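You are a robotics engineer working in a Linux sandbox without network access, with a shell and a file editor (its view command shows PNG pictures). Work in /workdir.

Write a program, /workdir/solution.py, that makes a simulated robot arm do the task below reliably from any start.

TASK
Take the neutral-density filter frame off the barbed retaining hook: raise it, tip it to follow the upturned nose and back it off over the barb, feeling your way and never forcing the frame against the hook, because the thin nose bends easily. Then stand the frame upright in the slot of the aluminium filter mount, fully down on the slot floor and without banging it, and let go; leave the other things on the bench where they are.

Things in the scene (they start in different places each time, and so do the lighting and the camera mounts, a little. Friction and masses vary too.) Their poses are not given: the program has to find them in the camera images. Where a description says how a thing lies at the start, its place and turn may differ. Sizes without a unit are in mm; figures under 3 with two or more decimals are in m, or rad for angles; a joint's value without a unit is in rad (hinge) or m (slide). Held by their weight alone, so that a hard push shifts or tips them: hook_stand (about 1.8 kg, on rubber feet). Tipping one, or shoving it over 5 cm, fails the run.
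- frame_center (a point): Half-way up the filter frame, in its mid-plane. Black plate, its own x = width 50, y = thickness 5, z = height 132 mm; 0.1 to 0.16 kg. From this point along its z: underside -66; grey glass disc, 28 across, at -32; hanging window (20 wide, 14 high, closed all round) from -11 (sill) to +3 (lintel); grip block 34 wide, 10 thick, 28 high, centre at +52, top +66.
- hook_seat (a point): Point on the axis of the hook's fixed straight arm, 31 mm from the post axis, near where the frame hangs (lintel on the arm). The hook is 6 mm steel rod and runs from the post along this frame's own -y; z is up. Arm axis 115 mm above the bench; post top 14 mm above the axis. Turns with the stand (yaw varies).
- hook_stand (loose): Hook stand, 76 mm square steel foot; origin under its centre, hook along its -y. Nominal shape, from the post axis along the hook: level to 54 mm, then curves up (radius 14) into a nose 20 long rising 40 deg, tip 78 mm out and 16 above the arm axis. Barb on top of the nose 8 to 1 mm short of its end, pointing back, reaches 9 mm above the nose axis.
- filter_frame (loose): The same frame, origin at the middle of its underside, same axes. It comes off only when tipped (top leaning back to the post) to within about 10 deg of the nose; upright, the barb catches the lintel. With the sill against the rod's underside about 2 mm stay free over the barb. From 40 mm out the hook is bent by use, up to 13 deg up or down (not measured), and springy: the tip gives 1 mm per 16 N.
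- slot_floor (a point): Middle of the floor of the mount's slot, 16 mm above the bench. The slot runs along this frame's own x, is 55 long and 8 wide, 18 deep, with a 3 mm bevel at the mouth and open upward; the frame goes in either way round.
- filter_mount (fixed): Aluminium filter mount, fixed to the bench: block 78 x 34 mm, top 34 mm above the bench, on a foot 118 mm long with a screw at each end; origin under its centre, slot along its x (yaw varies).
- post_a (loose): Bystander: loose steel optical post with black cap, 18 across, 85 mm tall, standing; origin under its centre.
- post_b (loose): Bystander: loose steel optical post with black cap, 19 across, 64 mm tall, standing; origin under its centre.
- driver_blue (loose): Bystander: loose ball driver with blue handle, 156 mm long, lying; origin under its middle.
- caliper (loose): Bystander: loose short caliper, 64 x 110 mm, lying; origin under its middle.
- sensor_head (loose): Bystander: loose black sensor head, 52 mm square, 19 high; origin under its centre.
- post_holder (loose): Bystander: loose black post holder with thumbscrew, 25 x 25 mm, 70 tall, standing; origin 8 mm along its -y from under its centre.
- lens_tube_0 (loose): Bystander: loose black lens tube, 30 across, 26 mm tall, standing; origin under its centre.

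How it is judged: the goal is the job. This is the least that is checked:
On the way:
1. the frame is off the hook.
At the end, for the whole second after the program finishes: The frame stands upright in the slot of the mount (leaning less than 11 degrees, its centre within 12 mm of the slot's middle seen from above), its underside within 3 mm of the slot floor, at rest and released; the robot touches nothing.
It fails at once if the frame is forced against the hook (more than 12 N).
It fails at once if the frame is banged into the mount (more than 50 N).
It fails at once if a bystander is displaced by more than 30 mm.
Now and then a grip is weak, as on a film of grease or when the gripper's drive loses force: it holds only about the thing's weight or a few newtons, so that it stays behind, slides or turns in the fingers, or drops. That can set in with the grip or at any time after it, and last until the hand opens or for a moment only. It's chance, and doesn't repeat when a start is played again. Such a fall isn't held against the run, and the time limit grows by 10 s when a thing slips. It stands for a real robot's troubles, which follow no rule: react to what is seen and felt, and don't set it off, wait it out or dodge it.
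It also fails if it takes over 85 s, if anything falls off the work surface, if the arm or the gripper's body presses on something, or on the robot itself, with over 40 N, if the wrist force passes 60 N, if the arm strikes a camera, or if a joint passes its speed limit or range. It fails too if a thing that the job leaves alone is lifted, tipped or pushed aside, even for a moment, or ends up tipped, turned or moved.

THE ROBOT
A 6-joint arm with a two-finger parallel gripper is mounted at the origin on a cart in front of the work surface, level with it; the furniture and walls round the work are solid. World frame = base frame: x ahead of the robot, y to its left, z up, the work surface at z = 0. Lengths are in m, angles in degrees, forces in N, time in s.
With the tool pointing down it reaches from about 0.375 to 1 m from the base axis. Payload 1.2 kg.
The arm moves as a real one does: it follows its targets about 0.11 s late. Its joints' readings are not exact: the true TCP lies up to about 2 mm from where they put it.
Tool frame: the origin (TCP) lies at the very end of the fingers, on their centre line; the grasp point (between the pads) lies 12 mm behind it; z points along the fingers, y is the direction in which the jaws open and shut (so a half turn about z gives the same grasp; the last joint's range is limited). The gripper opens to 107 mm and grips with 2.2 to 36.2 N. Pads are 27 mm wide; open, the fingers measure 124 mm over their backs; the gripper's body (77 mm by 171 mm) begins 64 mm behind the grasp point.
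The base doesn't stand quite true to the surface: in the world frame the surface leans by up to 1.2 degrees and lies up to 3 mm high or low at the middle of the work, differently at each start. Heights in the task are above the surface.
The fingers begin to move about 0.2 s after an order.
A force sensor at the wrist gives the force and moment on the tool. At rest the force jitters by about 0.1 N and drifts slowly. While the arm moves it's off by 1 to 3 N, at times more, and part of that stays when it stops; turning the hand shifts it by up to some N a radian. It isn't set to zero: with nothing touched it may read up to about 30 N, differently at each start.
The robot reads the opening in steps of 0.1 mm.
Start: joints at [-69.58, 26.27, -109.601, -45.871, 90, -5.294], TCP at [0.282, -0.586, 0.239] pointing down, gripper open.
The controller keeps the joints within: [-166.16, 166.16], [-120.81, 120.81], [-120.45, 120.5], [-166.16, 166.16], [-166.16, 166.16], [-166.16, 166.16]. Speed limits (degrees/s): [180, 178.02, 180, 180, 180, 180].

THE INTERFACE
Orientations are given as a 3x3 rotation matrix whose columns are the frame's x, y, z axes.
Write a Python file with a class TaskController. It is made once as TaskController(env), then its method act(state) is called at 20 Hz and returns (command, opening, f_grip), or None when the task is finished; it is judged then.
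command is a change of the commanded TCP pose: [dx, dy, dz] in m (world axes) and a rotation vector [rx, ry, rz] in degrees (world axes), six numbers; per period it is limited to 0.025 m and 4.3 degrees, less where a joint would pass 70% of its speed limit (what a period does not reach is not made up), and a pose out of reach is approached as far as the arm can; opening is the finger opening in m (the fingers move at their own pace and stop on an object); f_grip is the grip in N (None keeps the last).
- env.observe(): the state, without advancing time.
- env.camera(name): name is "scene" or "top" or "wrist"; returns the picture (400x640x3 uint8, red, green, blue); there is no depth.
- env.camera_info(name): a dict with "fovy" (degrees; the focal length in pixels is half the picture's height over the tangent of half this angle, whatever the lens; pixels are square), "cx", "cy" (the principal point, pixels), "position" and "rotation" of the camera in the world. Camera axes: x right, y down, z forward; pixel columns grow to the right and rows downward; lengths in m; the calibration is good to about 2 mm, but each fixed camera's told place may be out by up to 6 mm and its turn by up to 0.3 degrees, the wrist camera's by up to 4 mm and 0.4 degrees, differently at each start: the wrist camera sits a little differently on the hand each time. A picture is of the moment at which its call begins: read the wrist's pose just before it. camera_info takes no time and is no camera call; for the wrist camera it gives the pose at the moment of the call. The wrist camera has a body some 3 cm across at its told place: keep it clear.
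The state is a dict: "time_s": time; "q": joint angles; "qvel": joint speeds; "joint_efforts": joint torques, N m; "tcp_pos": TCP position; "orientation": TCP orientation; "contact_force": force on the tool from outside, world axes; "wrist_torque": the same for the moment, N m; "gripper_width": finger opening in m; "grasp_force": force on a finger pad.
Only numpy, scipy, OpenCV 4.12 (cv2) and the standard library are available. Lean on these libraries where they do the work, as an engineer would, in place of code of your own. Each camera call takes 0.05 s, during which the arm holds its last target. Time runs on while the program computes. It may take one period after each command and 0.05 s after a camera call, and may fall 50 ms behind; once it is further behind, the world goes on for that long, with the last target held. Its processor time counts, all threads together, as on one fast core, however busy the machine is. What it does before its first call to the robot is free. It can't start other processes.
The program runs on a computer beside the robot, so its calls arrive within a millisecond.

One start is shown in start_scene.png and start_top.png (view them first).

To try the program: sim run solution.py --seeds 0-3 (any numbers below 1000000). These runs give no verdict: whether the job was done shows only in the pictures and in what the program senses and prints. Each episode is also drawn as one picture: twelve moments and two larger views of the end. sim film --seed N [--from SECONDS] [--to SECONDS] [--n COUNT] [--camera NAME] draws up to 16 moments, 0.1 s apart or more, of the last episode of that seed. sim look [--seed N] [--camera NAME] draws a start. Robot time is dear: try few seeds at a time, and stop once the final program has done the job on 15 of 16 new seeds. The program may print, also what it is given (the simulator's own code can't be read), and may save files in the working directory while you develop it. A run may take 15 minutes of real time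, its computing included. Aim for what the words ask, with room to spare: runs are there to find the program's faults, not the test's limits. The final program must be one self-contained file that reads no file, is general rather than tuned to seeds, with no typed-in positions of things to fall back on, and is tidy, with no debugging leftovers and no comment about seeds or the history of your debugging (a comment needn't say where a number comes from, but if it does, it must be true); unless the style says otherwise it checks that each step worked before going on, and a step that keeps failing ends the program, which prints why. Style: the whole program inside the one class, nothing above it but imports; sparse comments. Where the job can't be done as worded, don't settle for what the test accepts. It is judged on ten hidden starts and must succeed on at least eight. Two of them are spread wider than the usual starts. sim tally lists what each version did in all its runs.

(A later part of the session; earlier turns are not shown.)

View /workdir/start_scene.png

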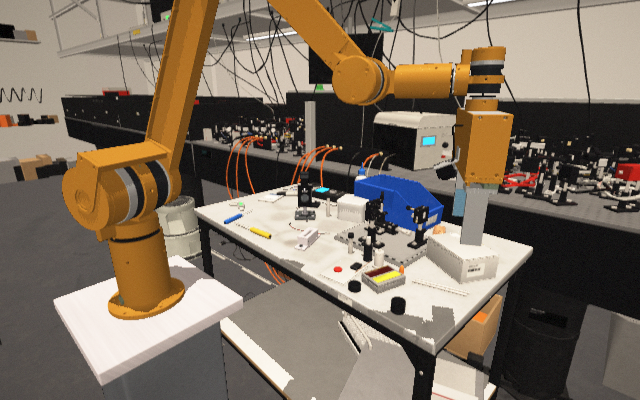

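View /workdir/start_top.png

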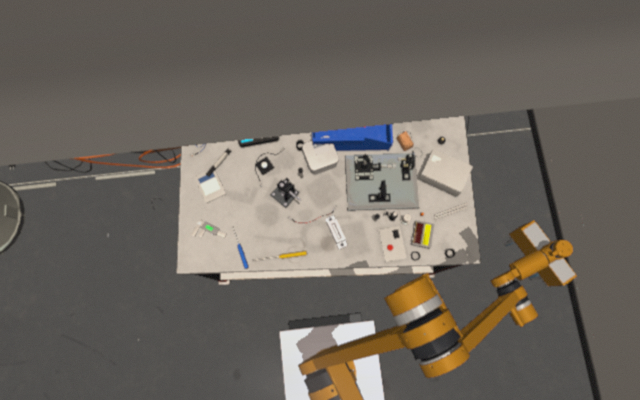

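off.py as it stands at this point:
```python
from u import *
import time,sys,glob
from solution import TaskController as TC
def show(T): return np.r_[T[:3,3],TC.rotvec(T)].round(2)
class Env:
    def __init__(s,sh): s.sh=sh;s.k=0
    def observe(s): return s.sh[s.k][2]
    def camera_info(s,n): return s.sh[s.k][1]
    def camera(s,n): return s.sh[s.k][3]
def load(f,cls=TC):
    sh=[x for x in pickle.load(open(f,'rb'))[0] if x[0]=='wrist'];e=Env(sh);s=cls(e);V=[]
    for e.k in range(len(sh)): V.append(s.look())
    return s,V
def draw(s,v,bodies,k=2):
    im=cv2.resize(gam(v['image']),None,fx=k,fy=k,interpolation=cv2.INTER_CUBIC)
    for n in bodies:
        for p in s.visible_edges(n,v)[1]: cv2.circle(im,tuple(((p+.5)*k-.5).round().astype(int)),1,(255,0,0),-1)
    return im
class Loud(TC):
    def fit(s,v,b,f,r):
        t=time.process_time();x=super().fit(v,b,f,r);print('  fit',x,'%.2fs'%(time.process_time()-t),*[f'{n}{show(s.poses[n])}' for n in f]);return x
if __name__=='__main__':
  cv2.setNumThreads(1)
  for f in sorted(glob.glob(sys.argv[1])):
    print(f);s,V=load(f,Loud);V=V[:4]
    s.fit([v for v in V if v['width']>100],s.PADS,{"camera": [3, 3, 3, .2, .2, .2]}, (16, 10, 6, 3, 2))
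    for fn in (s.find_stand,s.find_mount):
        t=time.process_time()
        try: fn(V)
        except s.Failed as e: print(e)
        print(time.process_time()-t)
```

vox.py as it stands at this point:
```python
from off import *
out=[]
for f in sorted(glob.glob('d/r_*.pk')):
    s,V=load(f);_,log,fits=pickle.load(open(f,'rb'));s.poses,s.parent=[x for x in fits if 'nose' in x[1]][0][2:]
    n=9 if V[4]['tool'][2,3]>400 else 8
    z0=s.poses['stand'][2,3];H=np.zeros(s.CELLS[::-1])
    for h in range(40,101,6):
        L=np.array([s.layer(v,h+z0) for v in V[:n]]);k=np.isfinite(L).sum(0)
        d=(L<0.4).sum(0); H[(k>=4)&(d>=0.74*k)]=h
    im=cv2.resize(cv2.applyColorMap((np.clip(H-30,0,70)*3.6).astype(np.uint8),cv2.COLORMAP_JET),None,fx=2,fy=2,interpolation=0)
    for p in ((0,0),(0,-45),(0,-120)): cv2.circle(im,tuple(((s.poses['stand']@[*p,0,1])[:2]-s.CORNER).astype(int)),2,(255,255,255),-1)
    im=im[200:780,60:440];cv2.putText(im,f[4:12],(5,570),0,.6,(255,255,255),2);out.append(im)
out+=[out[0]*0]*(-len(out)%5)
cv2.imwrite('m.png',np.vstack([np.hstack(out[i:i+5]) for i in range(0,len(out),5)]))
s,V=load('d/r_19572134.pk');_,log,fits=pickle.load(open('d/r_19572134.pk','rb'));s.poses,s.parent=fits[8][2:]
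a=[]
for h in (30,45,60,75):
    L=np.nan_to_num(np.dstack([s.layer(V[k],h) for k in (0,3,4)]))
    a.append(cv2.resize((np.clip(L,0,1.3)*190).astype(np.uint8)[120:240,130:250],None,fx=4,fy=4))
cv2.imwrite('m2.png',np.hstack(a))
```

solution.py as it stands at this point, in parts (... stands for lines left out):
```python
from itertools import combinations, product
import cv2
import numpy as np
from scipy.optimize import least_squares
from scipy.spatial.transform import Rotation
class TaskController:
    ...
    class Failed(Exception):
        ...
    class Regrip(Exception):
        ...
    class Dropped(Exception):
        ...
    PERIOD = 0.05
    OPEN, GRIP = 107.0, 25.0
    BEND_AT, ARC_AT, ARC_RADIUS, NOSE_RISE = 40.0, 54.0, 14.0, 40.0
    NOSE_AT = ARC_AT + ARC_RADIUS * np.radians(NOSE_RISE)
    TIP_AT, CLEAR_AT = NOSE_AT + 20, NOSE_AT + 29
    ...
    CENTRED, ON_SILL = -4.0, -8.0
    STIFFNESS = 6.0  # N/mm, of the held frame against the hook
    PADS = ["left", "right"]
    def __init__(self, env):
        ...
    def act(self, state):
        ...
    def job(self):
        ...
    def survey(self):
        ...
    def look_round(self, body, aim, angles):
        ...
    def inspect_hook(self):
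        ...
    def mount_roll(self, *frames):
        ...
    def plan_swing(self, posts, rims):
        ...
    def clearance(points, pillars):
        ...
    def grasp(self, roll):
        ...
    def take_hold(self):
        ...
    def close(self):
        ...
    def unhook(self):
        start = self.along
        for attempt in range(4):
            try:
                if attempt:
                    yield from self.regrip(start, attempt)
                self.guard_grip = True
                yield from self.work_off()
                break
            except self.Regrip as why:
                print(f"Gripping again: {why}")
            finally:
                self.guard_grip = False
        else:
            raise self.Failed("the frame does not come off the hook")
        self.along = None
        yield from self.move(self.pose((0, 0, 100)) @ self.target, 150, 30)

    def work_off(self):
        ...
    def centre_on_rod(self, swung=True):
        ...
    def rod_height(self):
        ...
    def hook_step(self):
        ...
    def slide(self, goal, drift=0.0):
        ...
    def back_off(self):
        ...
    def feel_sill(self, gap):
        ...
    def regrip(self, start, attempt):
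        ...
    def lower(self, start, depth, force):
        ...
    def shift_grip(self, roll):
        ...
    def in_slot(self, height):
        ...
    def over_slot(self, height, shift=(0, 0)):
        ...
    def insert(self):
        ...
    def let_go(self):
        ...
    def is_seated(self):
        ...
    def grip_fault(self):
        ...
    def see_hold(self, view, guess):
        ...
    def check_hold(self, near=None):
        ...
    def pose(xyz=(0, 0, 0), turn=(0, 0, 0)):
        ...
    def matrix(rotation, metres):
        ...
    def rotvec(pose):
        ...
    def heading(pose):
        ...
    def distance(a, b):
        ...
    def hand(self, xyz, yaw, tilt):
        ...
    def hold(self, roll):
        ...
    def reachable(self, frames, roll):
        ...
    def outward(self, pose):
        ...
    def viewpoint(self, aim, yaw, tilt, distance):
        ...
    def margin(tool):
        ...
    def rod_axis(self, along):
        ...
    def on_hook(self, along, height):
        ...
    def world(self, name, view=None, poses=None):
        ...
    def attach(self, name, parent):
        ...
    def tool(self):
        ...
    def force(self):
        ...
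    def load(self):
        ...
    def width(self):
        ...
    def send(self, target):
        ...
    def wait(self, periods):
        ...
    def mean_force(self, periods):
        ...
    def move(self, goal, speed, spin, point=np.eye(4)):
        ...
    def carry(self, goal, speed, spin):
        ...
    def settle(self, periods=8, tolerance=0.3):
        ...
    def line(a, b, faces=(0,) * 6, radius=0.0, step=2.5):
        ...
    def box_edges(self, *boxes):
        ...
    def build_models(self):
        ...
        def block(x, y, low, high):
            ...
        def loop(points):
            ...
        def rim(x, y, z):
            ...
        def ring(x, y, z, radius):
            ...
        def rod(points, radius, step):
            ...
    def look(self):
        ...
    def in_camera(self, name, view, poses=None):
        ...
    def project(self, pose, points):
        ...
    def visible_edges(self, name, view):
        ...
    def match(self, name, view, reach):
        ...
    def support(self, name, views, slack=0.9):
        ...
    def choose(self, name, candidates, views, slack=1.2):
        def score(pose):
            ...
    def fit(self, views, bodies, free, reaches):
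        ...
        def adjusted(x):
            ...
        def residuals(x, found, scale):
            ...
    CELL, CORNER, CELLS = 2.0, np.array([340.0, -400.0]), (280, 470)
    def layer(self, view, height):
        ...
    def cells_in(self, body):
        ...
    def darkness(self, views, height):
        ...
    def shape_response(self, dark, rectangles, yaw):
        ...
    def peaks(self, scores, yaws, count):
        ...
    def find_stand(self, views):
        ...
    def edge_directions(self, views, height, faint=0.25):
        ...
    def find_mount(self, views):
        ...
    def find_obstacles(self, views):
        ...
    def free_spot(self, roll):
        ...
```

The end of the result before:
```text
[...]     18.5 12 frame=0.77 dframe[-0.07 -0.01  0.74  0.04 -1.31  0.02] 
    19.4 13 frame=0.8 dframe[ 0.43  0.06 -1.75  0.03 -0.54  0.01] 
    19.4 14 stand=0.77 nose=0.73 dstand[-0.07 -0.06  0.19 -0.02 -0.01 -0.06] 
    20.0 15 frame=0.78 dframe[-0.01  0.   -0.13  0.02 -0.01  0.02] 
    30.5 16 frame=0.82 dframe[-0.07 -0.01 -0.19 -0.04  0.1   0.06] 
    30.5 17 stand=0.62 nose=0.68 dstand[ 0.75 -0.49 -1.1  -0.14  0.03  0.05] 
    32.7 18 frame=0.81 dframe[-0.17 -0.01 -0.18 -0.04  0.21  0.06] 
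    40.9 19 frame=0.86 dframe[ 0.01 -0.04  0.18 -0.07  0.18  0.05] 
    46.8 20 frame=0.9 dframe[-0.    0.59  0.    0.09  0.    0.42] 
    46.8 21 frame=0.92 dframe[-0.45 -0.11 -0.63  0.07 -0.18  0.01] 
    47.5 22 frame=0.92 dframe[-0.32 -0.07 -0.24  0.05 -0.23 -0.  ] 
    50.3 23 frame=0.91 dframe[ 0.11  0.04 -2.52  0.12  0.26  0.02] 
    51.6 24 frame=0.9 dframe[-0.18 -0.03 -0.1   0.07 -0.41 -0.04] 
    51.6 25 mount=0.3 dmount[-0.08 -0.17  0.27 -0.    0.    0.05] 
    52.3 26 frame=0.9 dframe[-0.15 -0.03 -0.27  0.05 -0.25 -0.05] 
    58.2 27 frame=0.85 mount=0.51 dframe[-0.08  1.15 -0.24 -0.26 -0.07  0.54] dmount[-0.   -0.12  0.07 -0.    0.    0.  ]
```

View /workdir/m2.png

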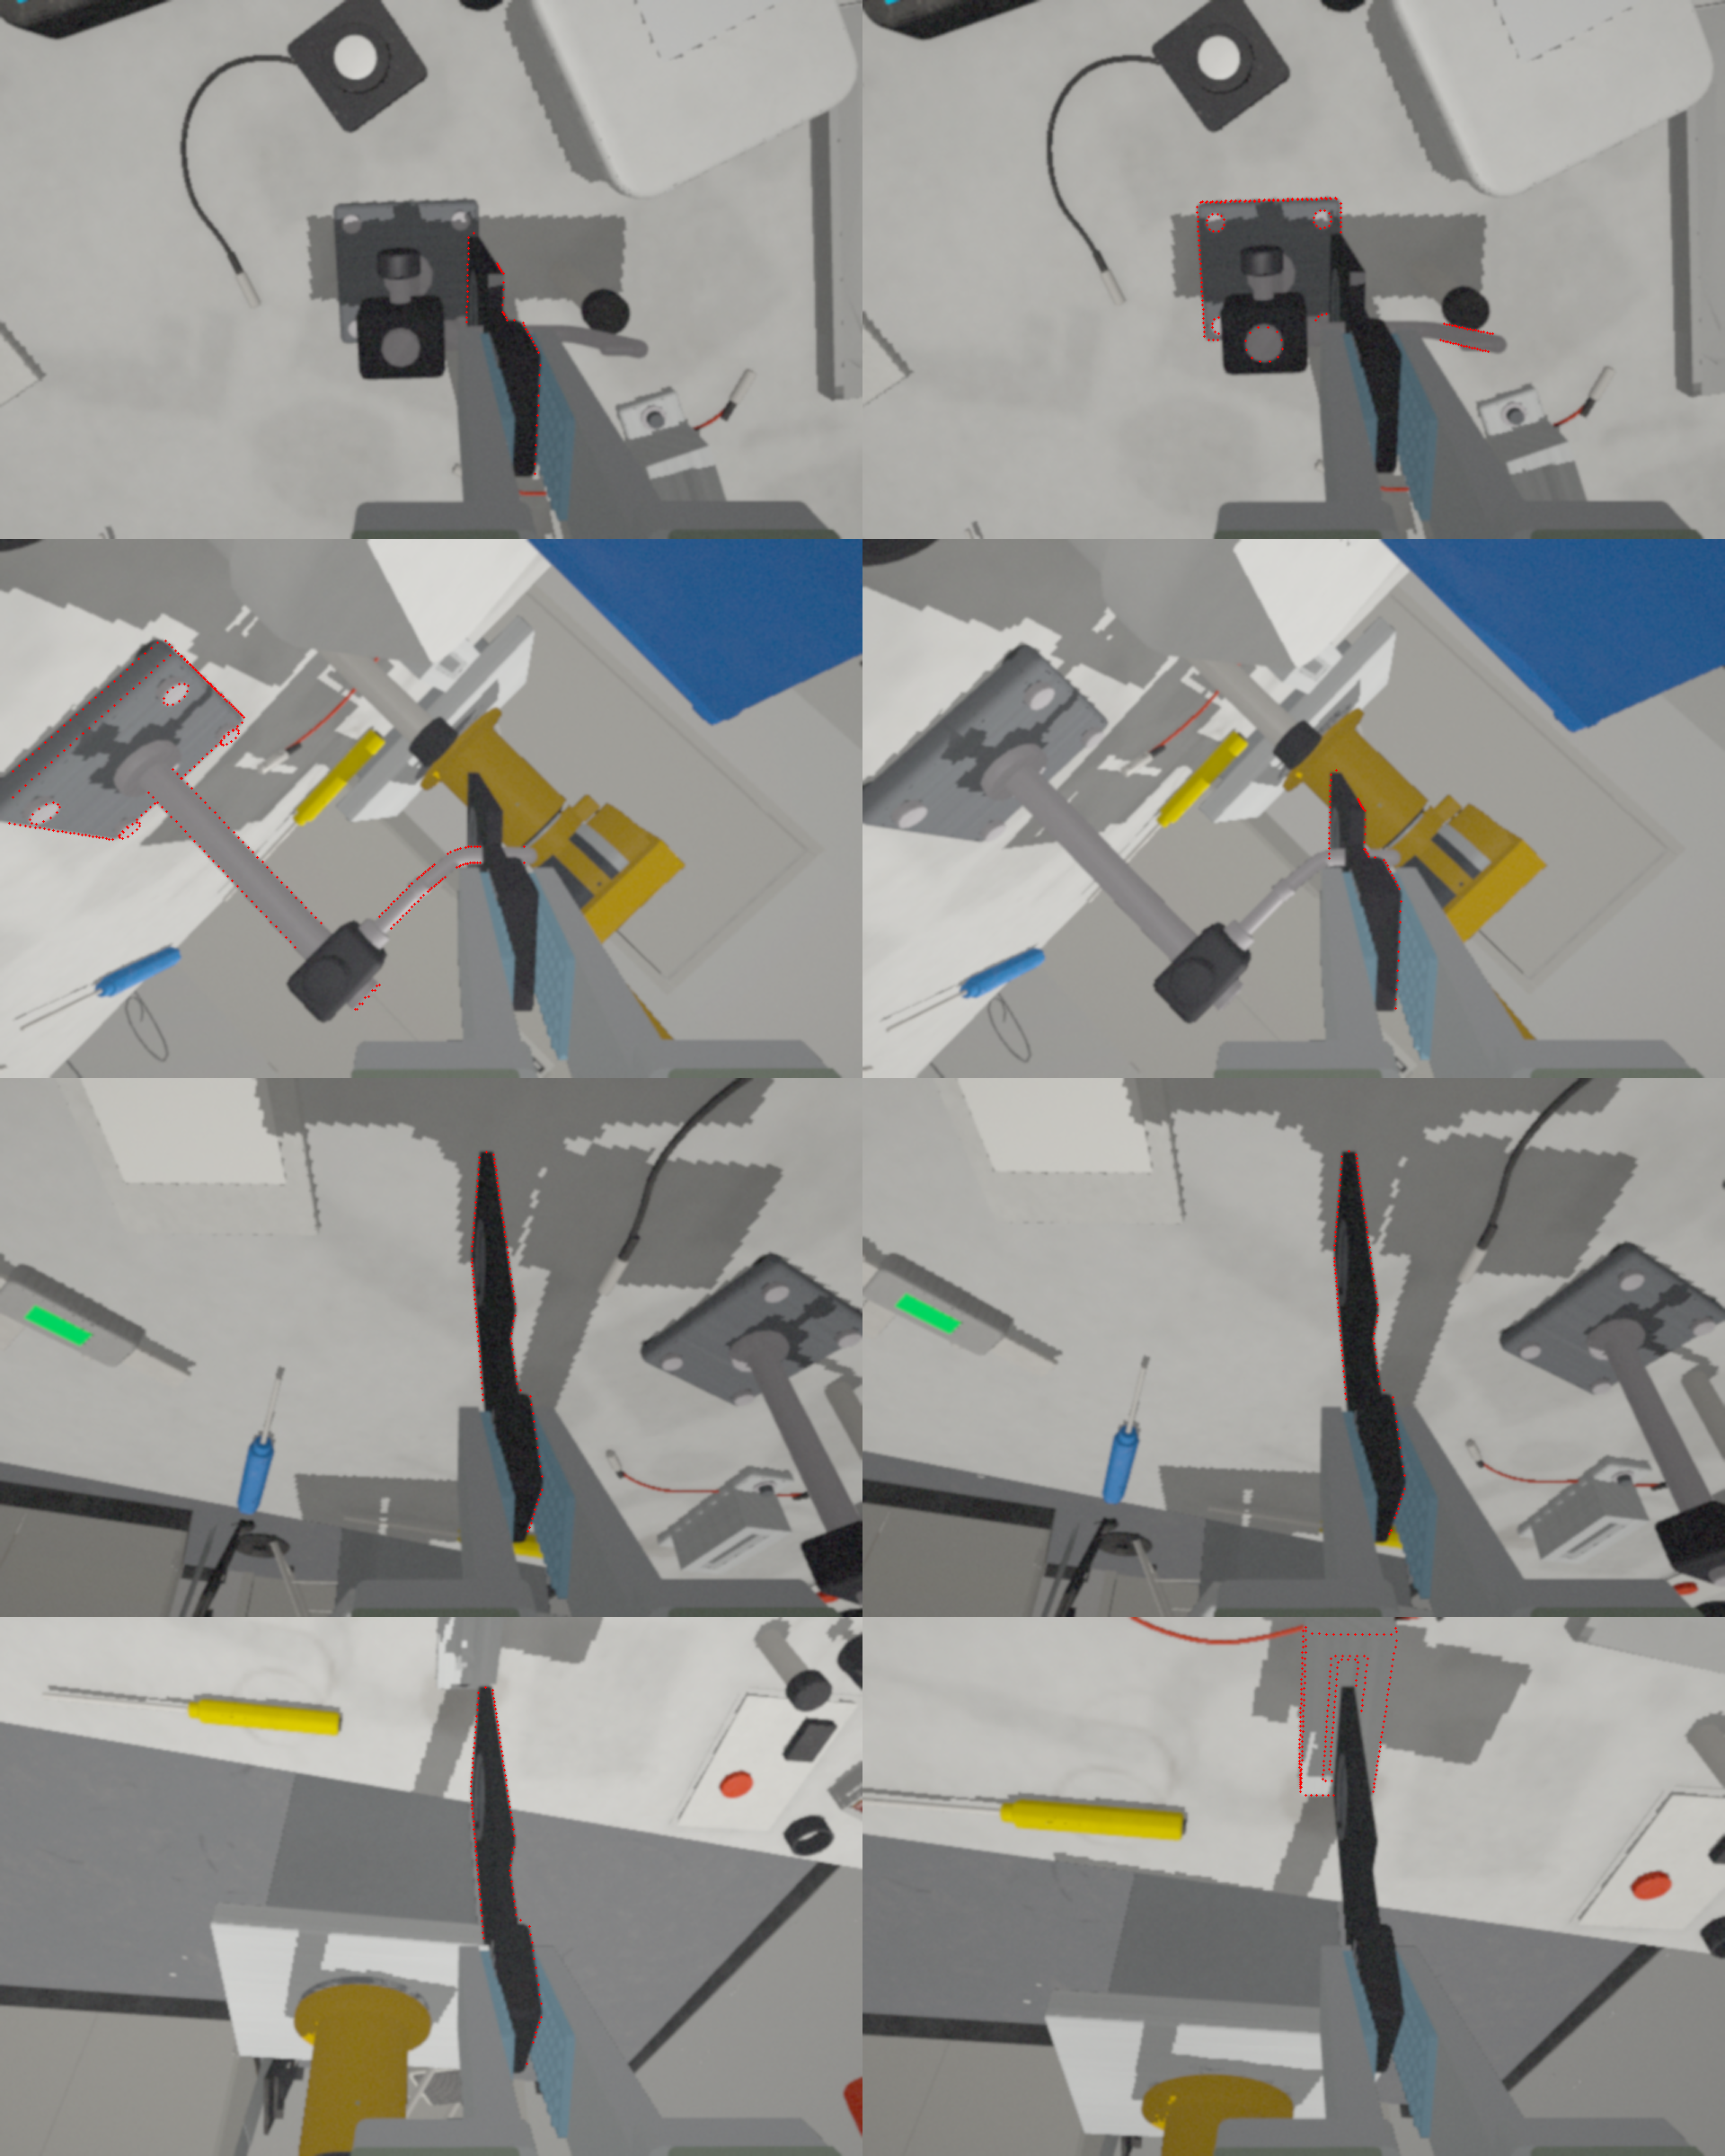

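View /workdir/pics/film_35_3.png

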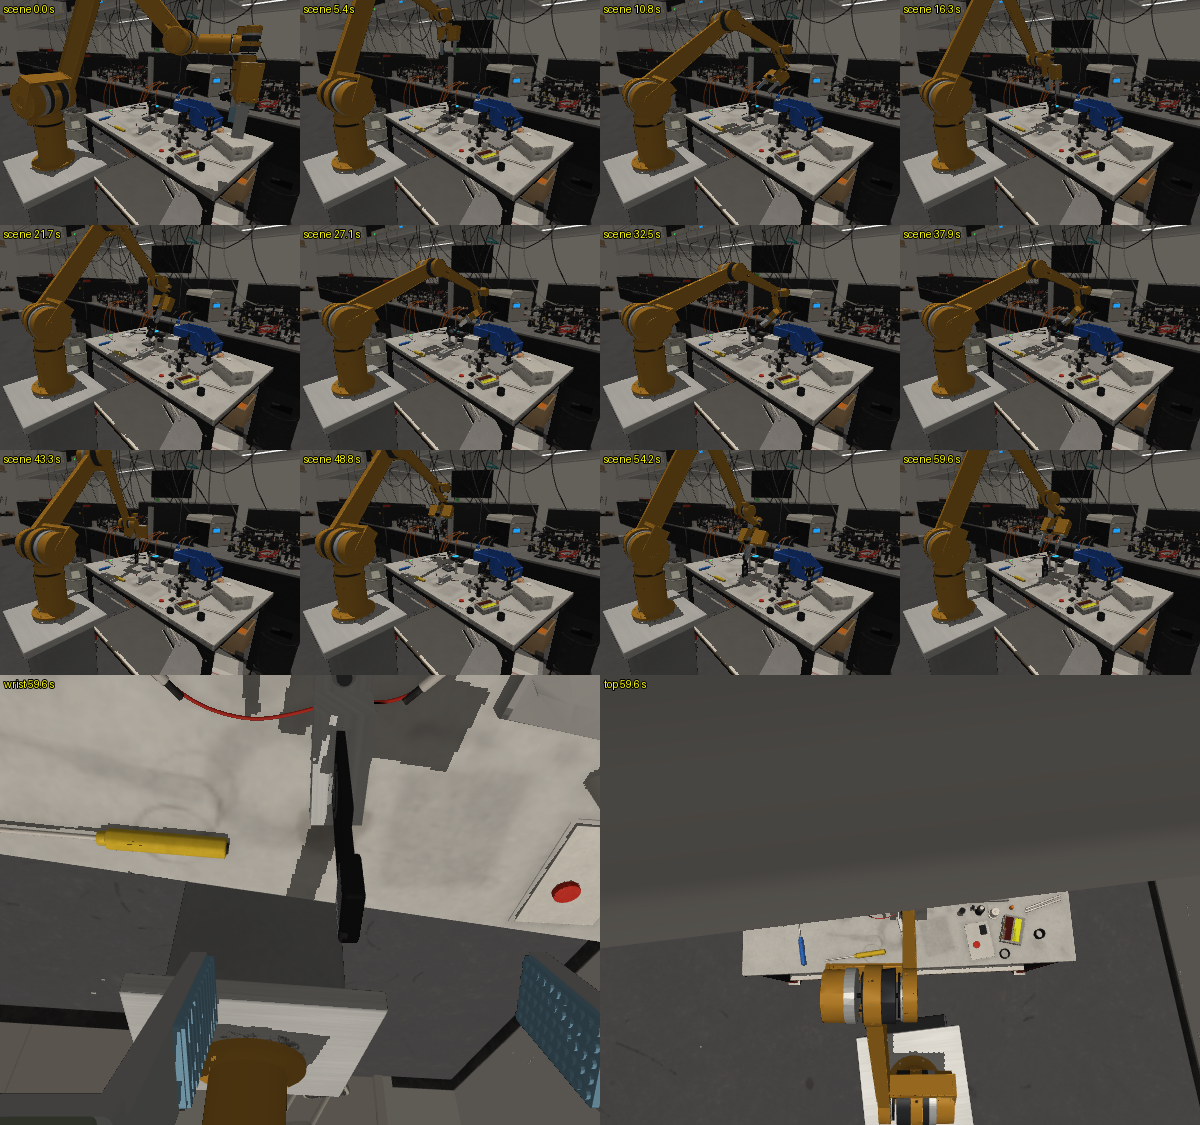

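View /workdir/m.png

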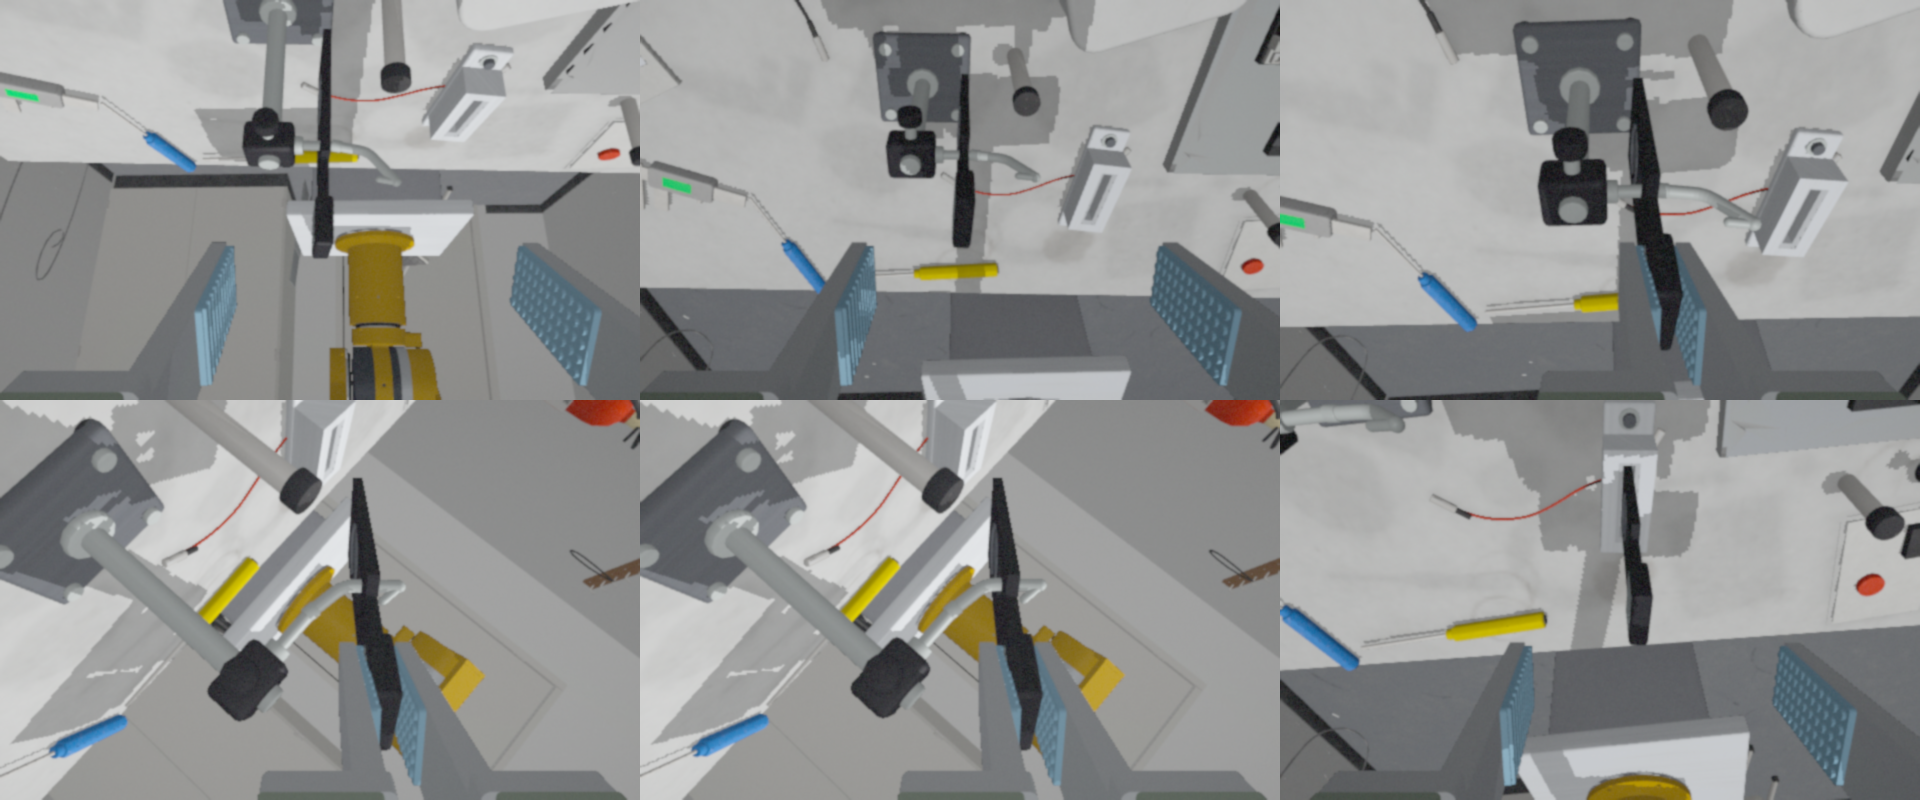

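```bash
cd /workdir; cat > bin.py <<'E'
from off import *
f='d/r_19572134.pk';s,V=load(f);_,log,fits=pickle.load(open(f,'rb'));s.poses,s.parent=fits[8][2:]
for st,T,k,P in log:
    if abs(st['time_s']%1)<0.05 and 21<st['time_s']<40:
        print(round(st['time_s']),'cam',P['camera'][:3,3].round(),'body',*[(T@[x,y,z,1])[:3].round() for x,y,z in((38,85,-76),(38,-85,-76),(38,-85,-160),(38,85,-160),(0,0,-218))],st['q'].round())
hs=np.arange(24,170,6)
A=np.array([cv2.GaussianBlur(np.hypot(*s.edge_directions(V[:9],h,.15)),(0,0),1) for h in hs]);H=hs[A.argmax(0)]*(A.max(0)>.42)
a=cv2.resize(cv2.applyColorMap((H*1.5).astype(np.uint8),cv2.COLORMAP_JET)[100:330,130:],None,fx=4,fy=4,interpolation=0)
a[::100,::3]=255;a[::3,::100]=255
b=cv2.resize(gam(V[4]['image'])[...,::-1],(1472,920))
cv2.imwrite('m.png',np.hstack([a,b]))
E
python3 bin.py
```

View /workdir/m.png

```text
21 cam [747.  61. 312.] body [683. -36. 229.] [723. 129. 230.] [734. 126. 313.] [694. -39. 312.] [685.  50. 375.] [  -1.   34. -109.  -49.   91.   13.]
22 cam [823.  46. 248.] body [731. -45. 189.] [768. 121. 190.] [816. 110. 258.] [778. -56. 257.] [800.  26. 327.] [ -2.  42. -85.  -7.  96.   9.]
23 cam [861.  41. 160.] body [752. -48. 141.] [787. 118. 143.] [858. 103. 185.] [823. -63. 183.] [870.  13. 246.] [ -3.  57. -58.  31.  98.   4.]
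24 cam [864.  41. 132.] body [754. -49. 131.] [788. 118. 133.] [862. 102. 169.] [827. -64. 168.] [880.  11. 228.] [ -3.  62. -50.  42.  98.   3.]
25 cam [863.  35. 128.] body [752. -52. 146.] [787. 111. 117.] [862. 102. 153.] [828. -62. 182.] [882.  23. 226.] [ -3.  62. -49.  43.  95.  11.]
26 cam [862.  29. 120.] body [753. -47. 171.] [785.  99.  90.] [863. 100. 122.] [830. -46. 204.] [887.  47. 215.] [ -1.  64. -45.  47.  89.  28.]
27 cam [860.  22. 117.] body [752. -49. 176.] [784.  91.  85.] [862.  94. 116.] [830. -46. 208.] [888.  47. 212.] [ -1.  65. -44.  49.  87.  34.]
28 cam [859.  16. 115.] body [752. -47. 185.] [782.  81.  77.] [860.  87. 106.] [831. -41. 214.] [889.  52. 206.] [ -1.  66. -42.  51.  86.  40.]
29 cam [858.  11. 116.] body [753. -46. 194.] [780.  72.  75.] [859.  80. 101.] [832. -38. 220.] [889.  54. 204.] [ -0.  67. -40.  54.  84.  45.]
30 cam [858.   8. 118.] body [752. -47. 196.] [780.  70.  76.] [859.  79. 102.] [832. -39. 222.] [889.  53. 205.] [ -0.  67. -40.  54.  84.  46.]
31 cam [859.   8. 119.] body [754. -47. 195.] [781.  70.  75.] [860.  78. 101.] [833. -39. 222.] [891.  53. 204.] [ -0.  67. -40.  54.  84.  46.]
32 cam [861.   8. 118.] body [756. -47. 196.] [783.  70.  75.] [862.  79. 102.] [835. -38. 222.] [892.  53. 204.] [ -0.  68. -39.  55.  84.  46.]
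33 cam [860.   8. 118.] body [754. -48. 196.] [781.  69.  76.] [861.  77. 102.] [834. -39. 223.] [891.  52. 205.] [ -0.  68. -39.  55.  84.  46.]
34 cam [859.   5. 121.] body [754. -51. 199.] [781.  66.  79.] [860.  75. 105.] [833. -42. 225.] [890.  50. 207.] [ -1.  67. -39.  55.  83.  46.]
35 cam [859.   3. 123.] body [753. -53. 201.] [780.  64.  81.] [860.  73. 107.] [833. -44. 228.] [890.  47. 210.] [ -1.  67. -40.  55.  83.  46.]
36 cam [858.   0. 126.] body [753. -55. 204.] [780.  62.  84.] [859.  70. 110.] [832. -47. 230.] [889.  45. 212.] [ -1.  67. -40.  55.  83.  46.]
37 cam [857.  -3. 129.] body [752. -59. 208.] [779.  58.  87.] [858.  67. 113.] [831. -50. 234.] [888.  41. 216.] [ -1.  67. -40.  55.  83.  46.]
38 cam [855.  -9. 140.] body [751. -64. 242.] [778.  53. 122.] [857.  62. 148.] [830. -55. 268.] [887.  36. 250.] [ -2.  66. -40.  56.  83.  46.]
39 cam [859.  30. 252.] body [753. -19. 319.] [781. 117. 220.] [852. 133. 262.] [824.  -2. 361.] [867.  98. 365.] [  1.  58. -41.  57.  82.  41.]
```

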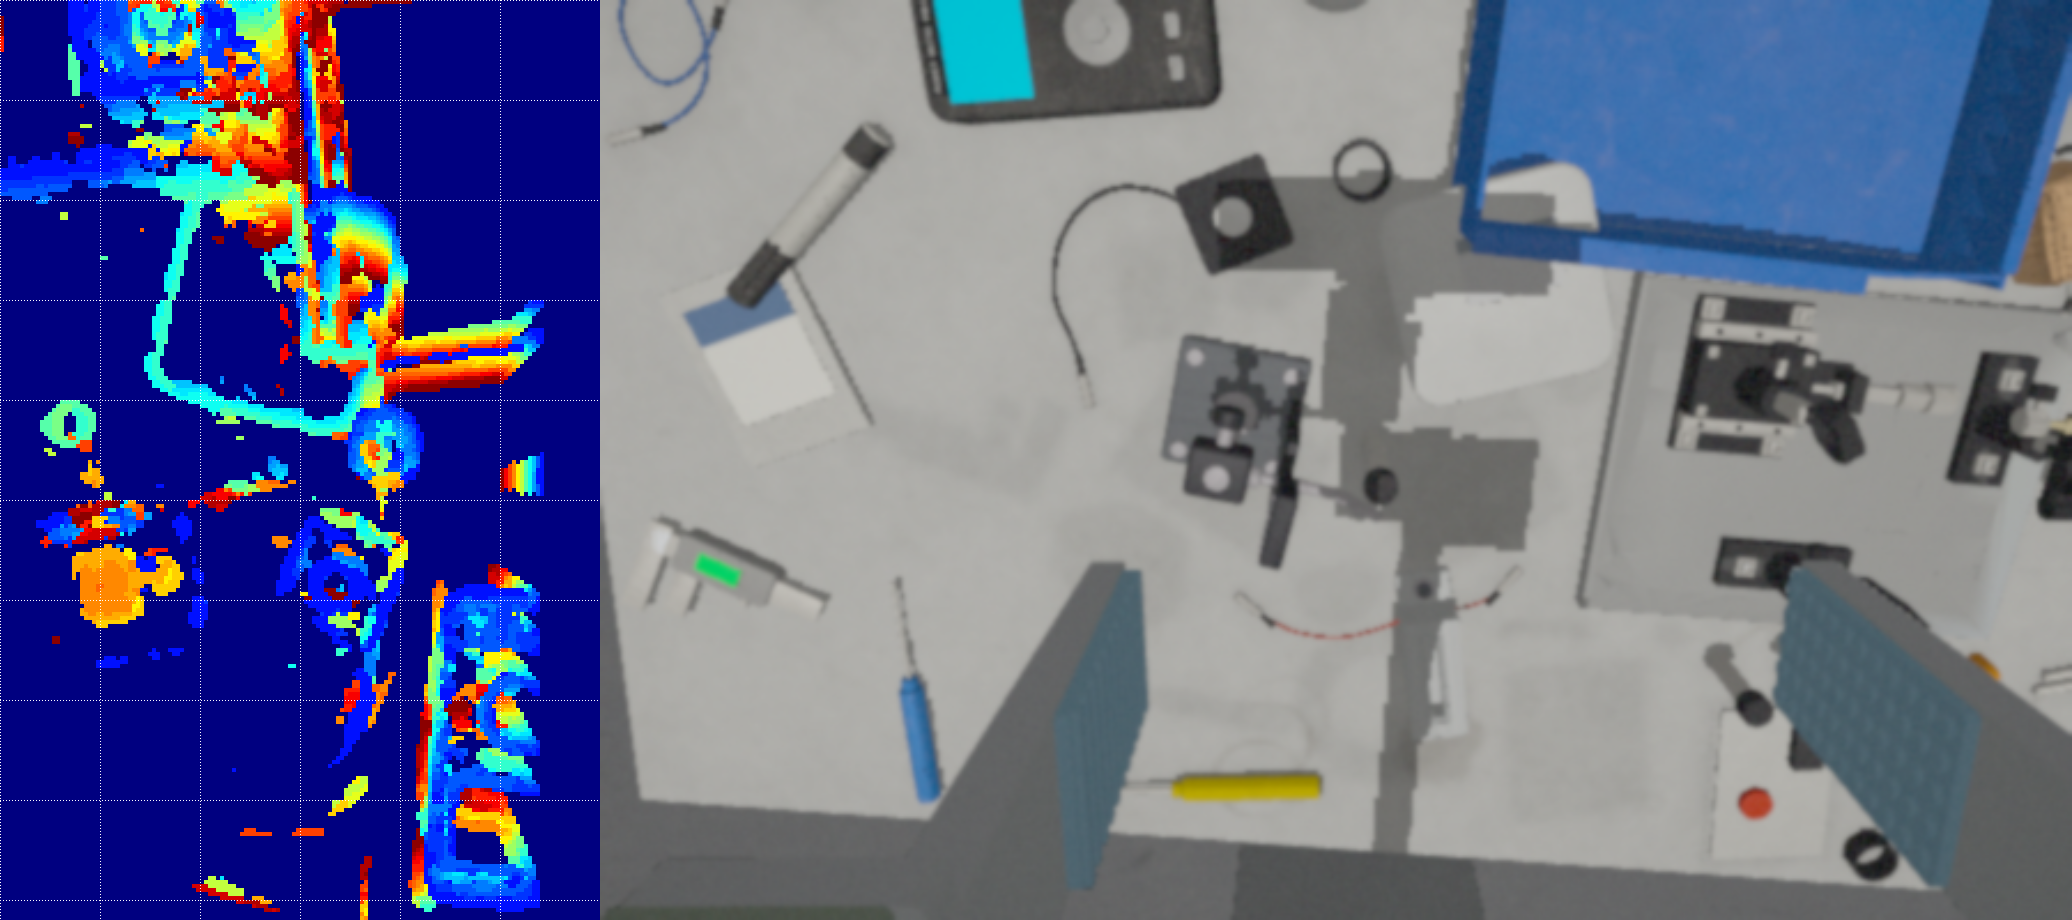

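```bash
cd /workdir; sed -i 's/self.pose((0, 0, 100)) @ self.target, 150, 30)/self.pose((0, 0, 100)) @ self.target, 100 if self.swing else 150, 30)/' solution.py; sed -n 1,440p solution.py; awk 'length>120' solution.py; wc -l solution.py
```

```text
from itertools import combinations, product

import cv2
import numpy as np
from scipy.optimize import least_squares
from scipy.spatial.transform import Rotation


class TaskController:
    """Unhooks the filter frame and stands it in the mount. Units: mm, degrees, N.

    Poses are 4x4 matrices. The job is a generator that yields one command per period.
    """

    class Failed(Exception):
        """A step did not work and there is nothing more to try."""

    class Regrip(Exception):
        """The frame, still on the hook, has to be gripped afresh."""

    class Dropped(Exception):
        """The frame has left the fingers."""

    PERIOD = 0.05
    OPEN, GRIP = 107.0, 25.0
    BEND_AT, ARC_AT, ARC_RADIUS, NOSE_RISE = 40.0, 54.0, 14.0, 40.0
    NOSE_AT = ARC_AT + ARC_RADIUS * np.radians(NOSE_RISE)
    TIP_AT, CLEAR_AT = NOSE_AT + 20, NOSE_AT + 29
    # Height of the rod's axis in the frame: window centred on it, sill touching it.
    CENTRED, ON_SILL = -4.0, -8.0
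    STIFFNESS = 6.0  # N/mm, of the held frame against the hook
    PADS = ["left", "right"]

    def __init__(self, env):
        self.env = env
        self.state = env.observe()
        info = env.camera_info("wrist")
        self.focal = 200 / np.tan(np.radians(info["fovy"] / 2))
        self.centre = np.array([info["cx"], info["cy"]])
        self.target = self.tool()
        self.sent = self.target.copy()
        self.trim = np.zeros(3)
        self.opening = self.OPEN
        self.models = self.build_models()
        self.poses = {"camera": self.inv(self.target) @ self.matrix(info["rotation"], info["position"])}
        self.parent = {"camera": "tool", "nose": "stand"}
        self.survey_views = []
        self.holding, self.guard_grip, self.weak_periods = False, False, 0
        self.seat = self.seen_hold = None
        self.along, self.height, self.aside, self.swing = None, 0.0, 0.0, 0.0
        self.slot_roll = None
        self.zero = self.force()
        self.steps = self.job()

    def act(self, state):
        self.state = state
        try:
            fault = self.grip_fault()
            command = self.steps.throw(fault) if fault else next(self.steps)
            return command, self.opening / 1000, self.GRIP
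        except StopIteration:
            return None
        except self.Failed as why:
            print(f"Stopped: {why}")
            return None

    # ---------------------------------------------------------------- the job

    def job(self):
        yield from self.survey()
        views = yield from self.inspect_hook()
        self.swing, roll = self.plan_swing(*self.find_obstacles(self.survey_views + views))
        for _ in range(3):
            try:
                yield from self.grasp(roll)
                if self.along is None:
                    yield from self.carry(self.world("frame") @ self.pose((0, 0, 30)), 25, 10)
                else:
                    yield from self.unhook()
                if roll < self.slot_roll:
                    yield from self.shift_grip(roll)
                yield from self.insert()
            except self.Dropped:
                print("The frame has left the fingers")
            yield from self.let_go()
            if (yield from self.is_seated()):
                return
            print("The frame is in the slot but not seated; taking it again")
            roll = self.mount_roll(self.world("frame"))
        raise self.Failed("the frame does not stay seated in the slot")

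    def survey(self):
        yield from self.move(self.hand((420, -450, 420), -40, 0), 310, 52)
        for x, y in (570, -130), (550, 70), (560, 300), (710, 280), (720, 20):
            yield from self.move(self.hand((x, y, 420), 0, 0), 310, 52)
            yield from self.settle(4, 4)
            self.survey_views.append(self.look())
        self.fit(self.survey_views, self.PADS, {"camera": [3, 3, 3, .2, .2, .2]}, (16, 10, 6, 3, 2))
        self.find_stand(self.survey_views)
        self.find_mount(self.survey_views)

    def look_round(self, body, aim, angles):
        """Pictures of a point of a body, from (turn, tilt, distance) viewpoints."""
        pose, views = self.poses[body], []
        yaw = self.heading(self.outward(pose))
        for turn, tilt, distance in angles:
            yield from self.move(self.viewpoint((pose @ [*aim, 1])[:3], yaw + turn, tilt, distance), 250, 50)
            yield from self.settle(6, 3)
            views.append(self.look())
        return views

    def inspect_hook(self):
        """Measure the stand, the hanging frame, the bend of the nose and the camera's true place."""
        angles = (-30, 40, 280), (0, 52, 260), (25, 35, 280), (0, 22, 270)
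        views = yield from self.look_round("stand", (0, -40, 125), angles)
        free = {"camera": [1, 1, 1, .3, .3, .3], "stand": [3, 3, 3, 1, 1, 3], "frame": [3, 4, 1, 2, 2, 5]}
        self.fit(views, self.PADS + ["stand", "frame"], free, (8, 5, 3, 2))
        self.choose("nose", [self.pose((0, -self.BEND_AT, 115), (a, 0, 0)) for a in range(-16, 17, 2)], views)
        free["nose"] = [0, 0, 0, 3, 0, 0]
        seen = self.fit(views, self.PADS + ["stand", "frame", "nose"], free, (2, 1.5, 1.5))
        if min(seen["stand"], seen["frame"], seen["nose"]) < 0.3:
            raise self.Failed(f"the hook and the frame do not match their models: {seen}")
        self.fit(self.survey_views + views, ["mount"], {"mount": [2, 2, 2, .3, .3, 1]}, (2.5, 1.5))
        self.slot_roll = self.mount_roll()
        return views

    def mount_roll(self, *frames):
        """The least roll of the grip with which the elbow allows the frame into the slot."""
        for roll in np.arange(20, 66, 2.5):
            if self.reachable([self.in_slot(16), self.in_slot(148), *map(self.outward, frames)], roll):
                return roll
        raise self.Failed("the mount is out of reach")

    def plan_swing(self, posts, rims):
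        """Choose the frame's swing about the rod, and the grip's roll, that keep clear of tall things.

        Posts topple unfelt and must be missed; the rims are those of fixed things, which would be felt.
        """
        frame = self.world("frame")
        side = self.inv(frame) @ self.outward(frame)
        lengths = np.linspace(-self.poses["frame"][1, 3], self.CLEAR_AT, 60)
        plate = self.box_edges(self.models["frame"][1][0])[::3, :3]
        hand = self.box_edges(((-39, -86, -150), (39, 86, -76)), ((58, -44, -180), (98, -4, -140)))[::4, :3]
        plans = []
        for swing in sorted(range(-45, 81, 5), key=lambda a: max(a, -2 * a)):
            self.swing = swing * side[0, 0]
            path = np.array([self.on_hook(s, self.CENTRED) @ side for s in lengths])
            stops = [frame @ side, *path[::8], path[-1], self.pose((0, 0, 100)) @ path[-1]]
            rolls = sorted(np.arange(-20, 66, 2.5),
                           key=lambda r: 25 * (r < self.slot_roll) + 2 * max(r + swing - 50, 0) + abs(r - 20) / 20)
            roll = next((r for r in rolls if r + swing <= 70 and self.reachable(stops, r)), None)
            if roll is None:
                continue
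            swept = np.vstack([plate @ p[:3, :3].T + p[:3, 3] for p in path]
                              + [hand @ p[:3, :3].T + p[:3, 3] for p in path[::-6] @ self.hold(roll)])
            room = min(self.clearance(swept, posts), 7), min(self.clearance(swept, rims), 4)
            plans.append((min(room[0], 3.5), room[1] > 0, sum(room), -len(plans), self.swing, roll))
            if room == (7, 4):
                break
        if not plans:
            raise self.Failed("the hook is out of reach")
        if max(plans)[0] < 0.5:
            raise self.Failed("the frame cannot come off the hook without knocking a post over")
        return max(plans)[-2:]

    @staticmethod
    def clearance(points, pillars):
        """Least distance from the points to upright pillars, given as rows of x, y, top, radius."""
        gaps = [np.hypot(np.maximum(np.hypot(*(points[:, :2] - (x, y)).T) - radius, 0),
                         np.maximum(points[:, 2] - top, 0)).min() for x, y, top, radius in pillars]
        return min(gaps, default=np.inf)

    def grasp(self, roll):
        """Grip the block by its faces, the hand rolled in their plane."""
        support, frame = self.parent["frame"], self.world("frame")
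        hold = self.inv(frame) @ self.outward(frame) @ self.hold(roll)
        for _ in range(3):
            self.opening = self.OPEN
            yield from self.move(self.world("frame") @ hold @ self.pose((0, 0, -42)), 200, 50)
            yield from self.settle()
            self.fit([self.look()], [support, "frame"], {support: [.5, .5, .5, .1, .1, .1]}, (3, 1.5))
            self.opening = 45
            yield from self.move(self.world("frame") @ hold, 60, 30)
            yield from self.settle()
            if (yield from self.close()):
                break
        else:
            raise self.Failed("the fingers do not close on the grip block")
        self.seat = self.world("frame")
        if support == "stand":
            self.along = -self.poses["frame"][1, 3]
        self.take_hold()

    def take_hold(self):
        self.attach("frame", "tool")
        self.holding = True
        # The fingers centre the frame, so any sideways offset in the picture is the camera's.
        view, gripped = self.look(), self.poses["frame"]
        self.fit([view], ["frame"], {"frame": [0, 1, 0, .5, 0, .5]}, (4, 2))
        self.seen_hold = self.see_hold(view, self.poses["frame"])
        self.poses["frame"] = gripped if self.distance(self.seen_hold, gripped) < 4 else self.seen_hold

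    def close(self):
        self.opening = 0
        yield from self.wait(6)
        for _ in range(14):
            if self.state["grasp_force"] > 0.8 * self.GRIP:
                break
            yield from self.wait(1)
        yield from self.wait(3)
        return 8.5 < self.width() < 11.5

    # ------------------------------------------------------------ on the hook

    def unhook(self):
        start = self.along
        for attempt in range(4):
            try:
                if attempt:
                    yield from self.regrip(start, attempt)
                self.guard_grip = True
                yield from self.work_off()
                break
            except self.Regrip as why:
                print(f"Gripping again: {why}")
            finally:
                self.guard_grip = False
        else:
            raise self.Failed("the frame does not come off the hook")
        self.along = None
        yield from self.move(self.pose((0, 0, 100)) @ self.target, 100 if self.swing else 150, 30)

    def work_off(self):
        """Raise the frame, tip it round the bend, feel for the nose's underside and pass the barb."""
        yield from self.centre_on_rod(swung=False)
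        slip = self.check_hold("stand")
        if 1.5 < slip < 3.3:
            yield from self.centre_on_rod(swung=False)
            slip = self.check_hold()
        if slip > 1.5:
            raise self.Regrip("the frame stays behind")
        yield from self.centre_on_rod()
        for station, gap in (4.5, 0.7), (6, 0.3), (6, 0):
            for _ in range(3):
                self.zero = yield from self.mean_force(3)
                arrived = yield from self.slide(self.NOSE_AT + station, drift=0.06)
                yield from self.settle() if arrived else self.back_off()
                slip = self.check_hold("stand")
                if arrived and slip < 1.5:
                    break
                if self.along < self.NOSE_AT + 8:
                    yield from self.centre_on_rod()
            else:
                raise self.Regrip("the frame keeps slipping or catching")
            yield from self.feel_sill(gap)
            if self.check_hold() > 1.5:
                raise self.Regrip("the frame slid under the touch of the rod")
            if (yield from self.slide(self.CLEAR_AT)):
                return
            print("Held up at the barb; backing off to feel for the rod again")
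            yield from self.back_off()
            self.check_hold()
        raise self.Regrip("the frame does not pass the barb")

    def centre_on_rod(self, swung=True):
        self.height, self.aside = self.CENTRED, 0.0
        goal = self.on_hook(self.along, self.height) if swung else self.seat @ self.pose((0, 0, -self.CENTRED))
        window = self.pose((0, 0, self.CENTRED))
        yield from self.move(goal @ window, 7, 20, self.poses["frame"] @ window)
        yield from self.wait(5)

    def rod_height(self):
        return (self.inv(self.world("frame")) @ self.on_hook(self.along, 0))[2, 3]

    def hook_step(self):
        return self.send(self.on_hook(self.along, self.height) @ self.inv(self.poses["frame"]))

    def slide(self, goal, drift=0.0):
        """Follow the rod, giving way to a touch on the sill or the lintel. False if held up.

        drift lets the force zero follow the sensor's shift while the hand turns.
        """
        for _ in range(300):
            load = self.load()
            if load[1] * np.sign(goal - self.along) > 3 or np.linalg.norm(load) > 5:
                return False
            if self.weak_periods and self.along < min(goal, self.TIP_AT):
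                return False
            if np.linalg.norm(load) < 1.5:
                self.zero += drift * (self.force() - self.zero)
            give = 0.03 * (load - np.clip(load, -1.2, 1.2))
            self.aside, self.height = self.aside - give[0], self.height - give[2]
            if self.along < self.NOSE_AT + 6 and goal < self.NOSE_AT + 7 and abs(load[2]) < 1:
                self.height += np.clip(self.CENTRED - self.height, -0.15, 0.15)
            speed = np.interp(self.along - self.NOSE_AT, (-20, -15, 3, 6, 17, 23), (14, 6, 6, 3.5, 3.5, 10))
            if self.swing and self.along < self.NOSE_AT:
                speed = min(speed, 8)
            step = self.PERIOD * speed * np.clip((3.5 - abs(load[2])) / 2, 0, 1)
            self.along += np.clip(goal - self.along, -step, step)
            yield self.hook_step()
            if abs(goal - self.along) < 1e-6:
                return True
        return False

    def back_off(self):
        """Retrace the last few millimetres, to take the load off the hook."""
        for step in (1, 0.5, 0.5, 0.5, 0.5, 0, 0, 0, 0, 0, 0):
            self.along = max(self.along - step, 26)
            yield self.hook_step()

    def feel_sill(self, gap):
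        """Raise the frame until its sill touches the rod's underside, then leave gap there."""
        if abs(self.height - self.CENTRED) > 1:
            yield from self.centre_on_rod()
        self.zero = yield from self.mean_force(5)
        presses = [0.0]
        while np.mean(presses[-2:]) < 1.0:
            if self.height < self.ON_SILL - 4:
                raise self.Regrip("the sill was not felt to touch the rod")
            self.height -= self.PERIOD * (3 if self.height > self.ON_SILL + 3 else 1.5)
            yield self.hook_step()
            presses.append(-self.load()[2])
        self.height = self.rod_height() + presses[-1] / self.STIFFNESS + gap
        for _ in range(10):
            yield self.hook_step()

    def regrip(self, start, attempt):
        """Rest the frame where it hung, then open the fingers only briefly: it balances finely there."""
        yield from self.wait(3)
        self.check_hold()
        if self.along > start + 1:
            self.zero = yield from self.mean_force(2)
            if not (yield from self.slide(start, drift=0.06)):
                yield from self.centre_on_rod()
                self.zero = yield from self.mean_force(2)
                if not (yield from self.slide(start, drift=0.06)):
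                    raise self.Failed("the frame cannot be brought back along the hook")
            yield from self.wait(3)
            self.check_hold()
        if self.distance(self.world("frame"), self.seat) > 2:
            yield from self.centre_on_rod(swung=False)
            self.check_hold()
            yield from self.carry(self.seat @ self.pose((0, 0, 1.5)), 7, 10)
            yield from self.wait(3)
            yield from self.lower(self.seat @ self.pose((0, 0, 1.5)), 2.5, 0.7)
        self.opening = 14 + 8 * attempt
        yield from self.wait(1 + attempt)
        if not (yield from self.close()):
            raise self.Failed("the fingers do not close on the grip block")
        self.check_hold()

    def lower(self, start, depth, force):
        """Let the frame down slowly from start until it bears on something; False if it does not."""
        self.zero = yield from self.mean_force(2)
        for drop in np.arange(0, depth, 3 * self.PERIOD):
            yield self.send(start @ self.pose((0, 0, -drop)) @ self.inv(self.poses["frame"]))
            if self.load()[2] > force:
                return True
        return False

    # ----------------------------------------------------------- at the mount

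    def shift_grip(self, roll):
        """Stand the frame on the bench, loosely between the fingers, and roll the hand for the mount."""
        spot, frame = self.free_spot(roll), self.world("frame")
        side = self.inv(frame) @ self.outward(frame)
        yield from self.carry(spot @ self.pose((0, 0, 150)) @ side, 180, 45)
        yield from self.settle(4, 4)
        self.check_hold()
        start = spot @ self.pose((0, 0, 5)) @ side
        yield from self.carry(start, 130, 30)
        yield from self.settle(6, 1)
        if not (yield from self.lower(start, 12, 1.5)):
            raise self.Failed("the bench was not felt under the frame")
        self.holding, self.opening = False, 18
        self.attach("frame", None)
        yield from self.wait(7)
        pads = self.pose((0, 0, -12))
        yield from self.move(self.world("frame") @ side @ self.hold(self.slot_roll) @ pads, 30, 30, pads)
        yield from self.settle(6, 0.5)
        if not (yield from self.close()):
            raise self.Failed("the fingers do not close on the grip block")
        self.take_hold()
        yield from self.carry(self.world("frame") @ self.pose((0, 0, 8)), 15, 10)
        self.check_hold()
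        yield from self.carry(self.world("frame") @ self.pose((0, 0, 145)), 160, 30)

    def in_slot(self, height):
        """Frame pose upright over the slot, its underside at height above the bench."""
        return self.outward(self.poses["mount"]) @ self.pose((0, 0, 66 + height))

    def over_slot(self, height, shift=(0, 0)):
        pose = self.in_slot(height) @ self.pose((*shift, 0))
        frame = self.world("frame")
        return pose if pose[:3, 0] @ frame[:3, 0] > 0 else pose @ self.pose(turn=(0, 0, 180))

    def insert(self):
        if self.world("frame")[2, 3] > 160:
            yield from self.carry(self.over_slot(148), 200, 45)
            yield from self.settle(4, 4)
            self.check_hold()
        shift = np.zeros(2)
        for _ in range(4):
            yield from self.carry(self.over_slot(48, shift), 110, 30)
            yield from self.settle(6, 0.5)
            self.check_hold("mount")
            yield from self.carry(self.over_slot(39, shift), 25, 15)
            yield from self.wait(4)
            self.zero = yield from self.mean_force(3)
            self.check_hold()
            height = 39
            while height > 11 and (load := self.force() - self.zero)[2] < 2.5:
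                sideways = (load @ self.in_slot(0)[:3, :3])[:2]
                shift += 0.03 * (sideways - np.clip(sideways, -1, 1))
                height -= self.PERIOD * (8 if height > 20 else 3)
                yield self.send(self.over_slot(height, shift) @ self.inv(self.poses["frame"]))
            if height < 19.5:
                break
            before = self.poses["frame"]
            self.check_hold()
            if (self.inv(self.poses["mount"]) @ self.world("frame"))[2, 3] < 66 + 19:
                break
            print("The frame stopped short of the slot floor; lifting it to try again")
            if self.distance(before, self.poses["frame"]) < 1:
                sideways = (load @ self.in_slot(0)[:3, :3])[:2]
                shift += 1.5 * sideways / max(np.linalg.norm(sideways), 0.5)
        else:
            raise self.Failed("the frame does not go down into the slot")
        yield from self.move(self.pose((0, 0, 0.5)) @ self.target, 10, 10)

    def let_go(self):
        self.holding, self.along = False, None
        self.attach("frame", "mount")
        self.opening = 60
        yield from self.wait(12)
        yield from self.move(self.pose((0, 0, 25)) @ self.target @ self.pose((0, 0, -50)), 100, 30)
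        self.opening = self.OPEN
        yield from self.wait(8)

    def is_seated(self):
            edges.append(self.line(ends[0] + inset, ends[1] - inset, np.r_[(2 * m - 1) * axes[i], (2 * n - 1) * axes[j]]))
            "right": (self.box_edges(((-13.4, -2.8, -48.6), (13.4, -.2, -2.2))), [((-15, -14, -80), (15, -.2, 0))], "blue"),
988 solution.py
```

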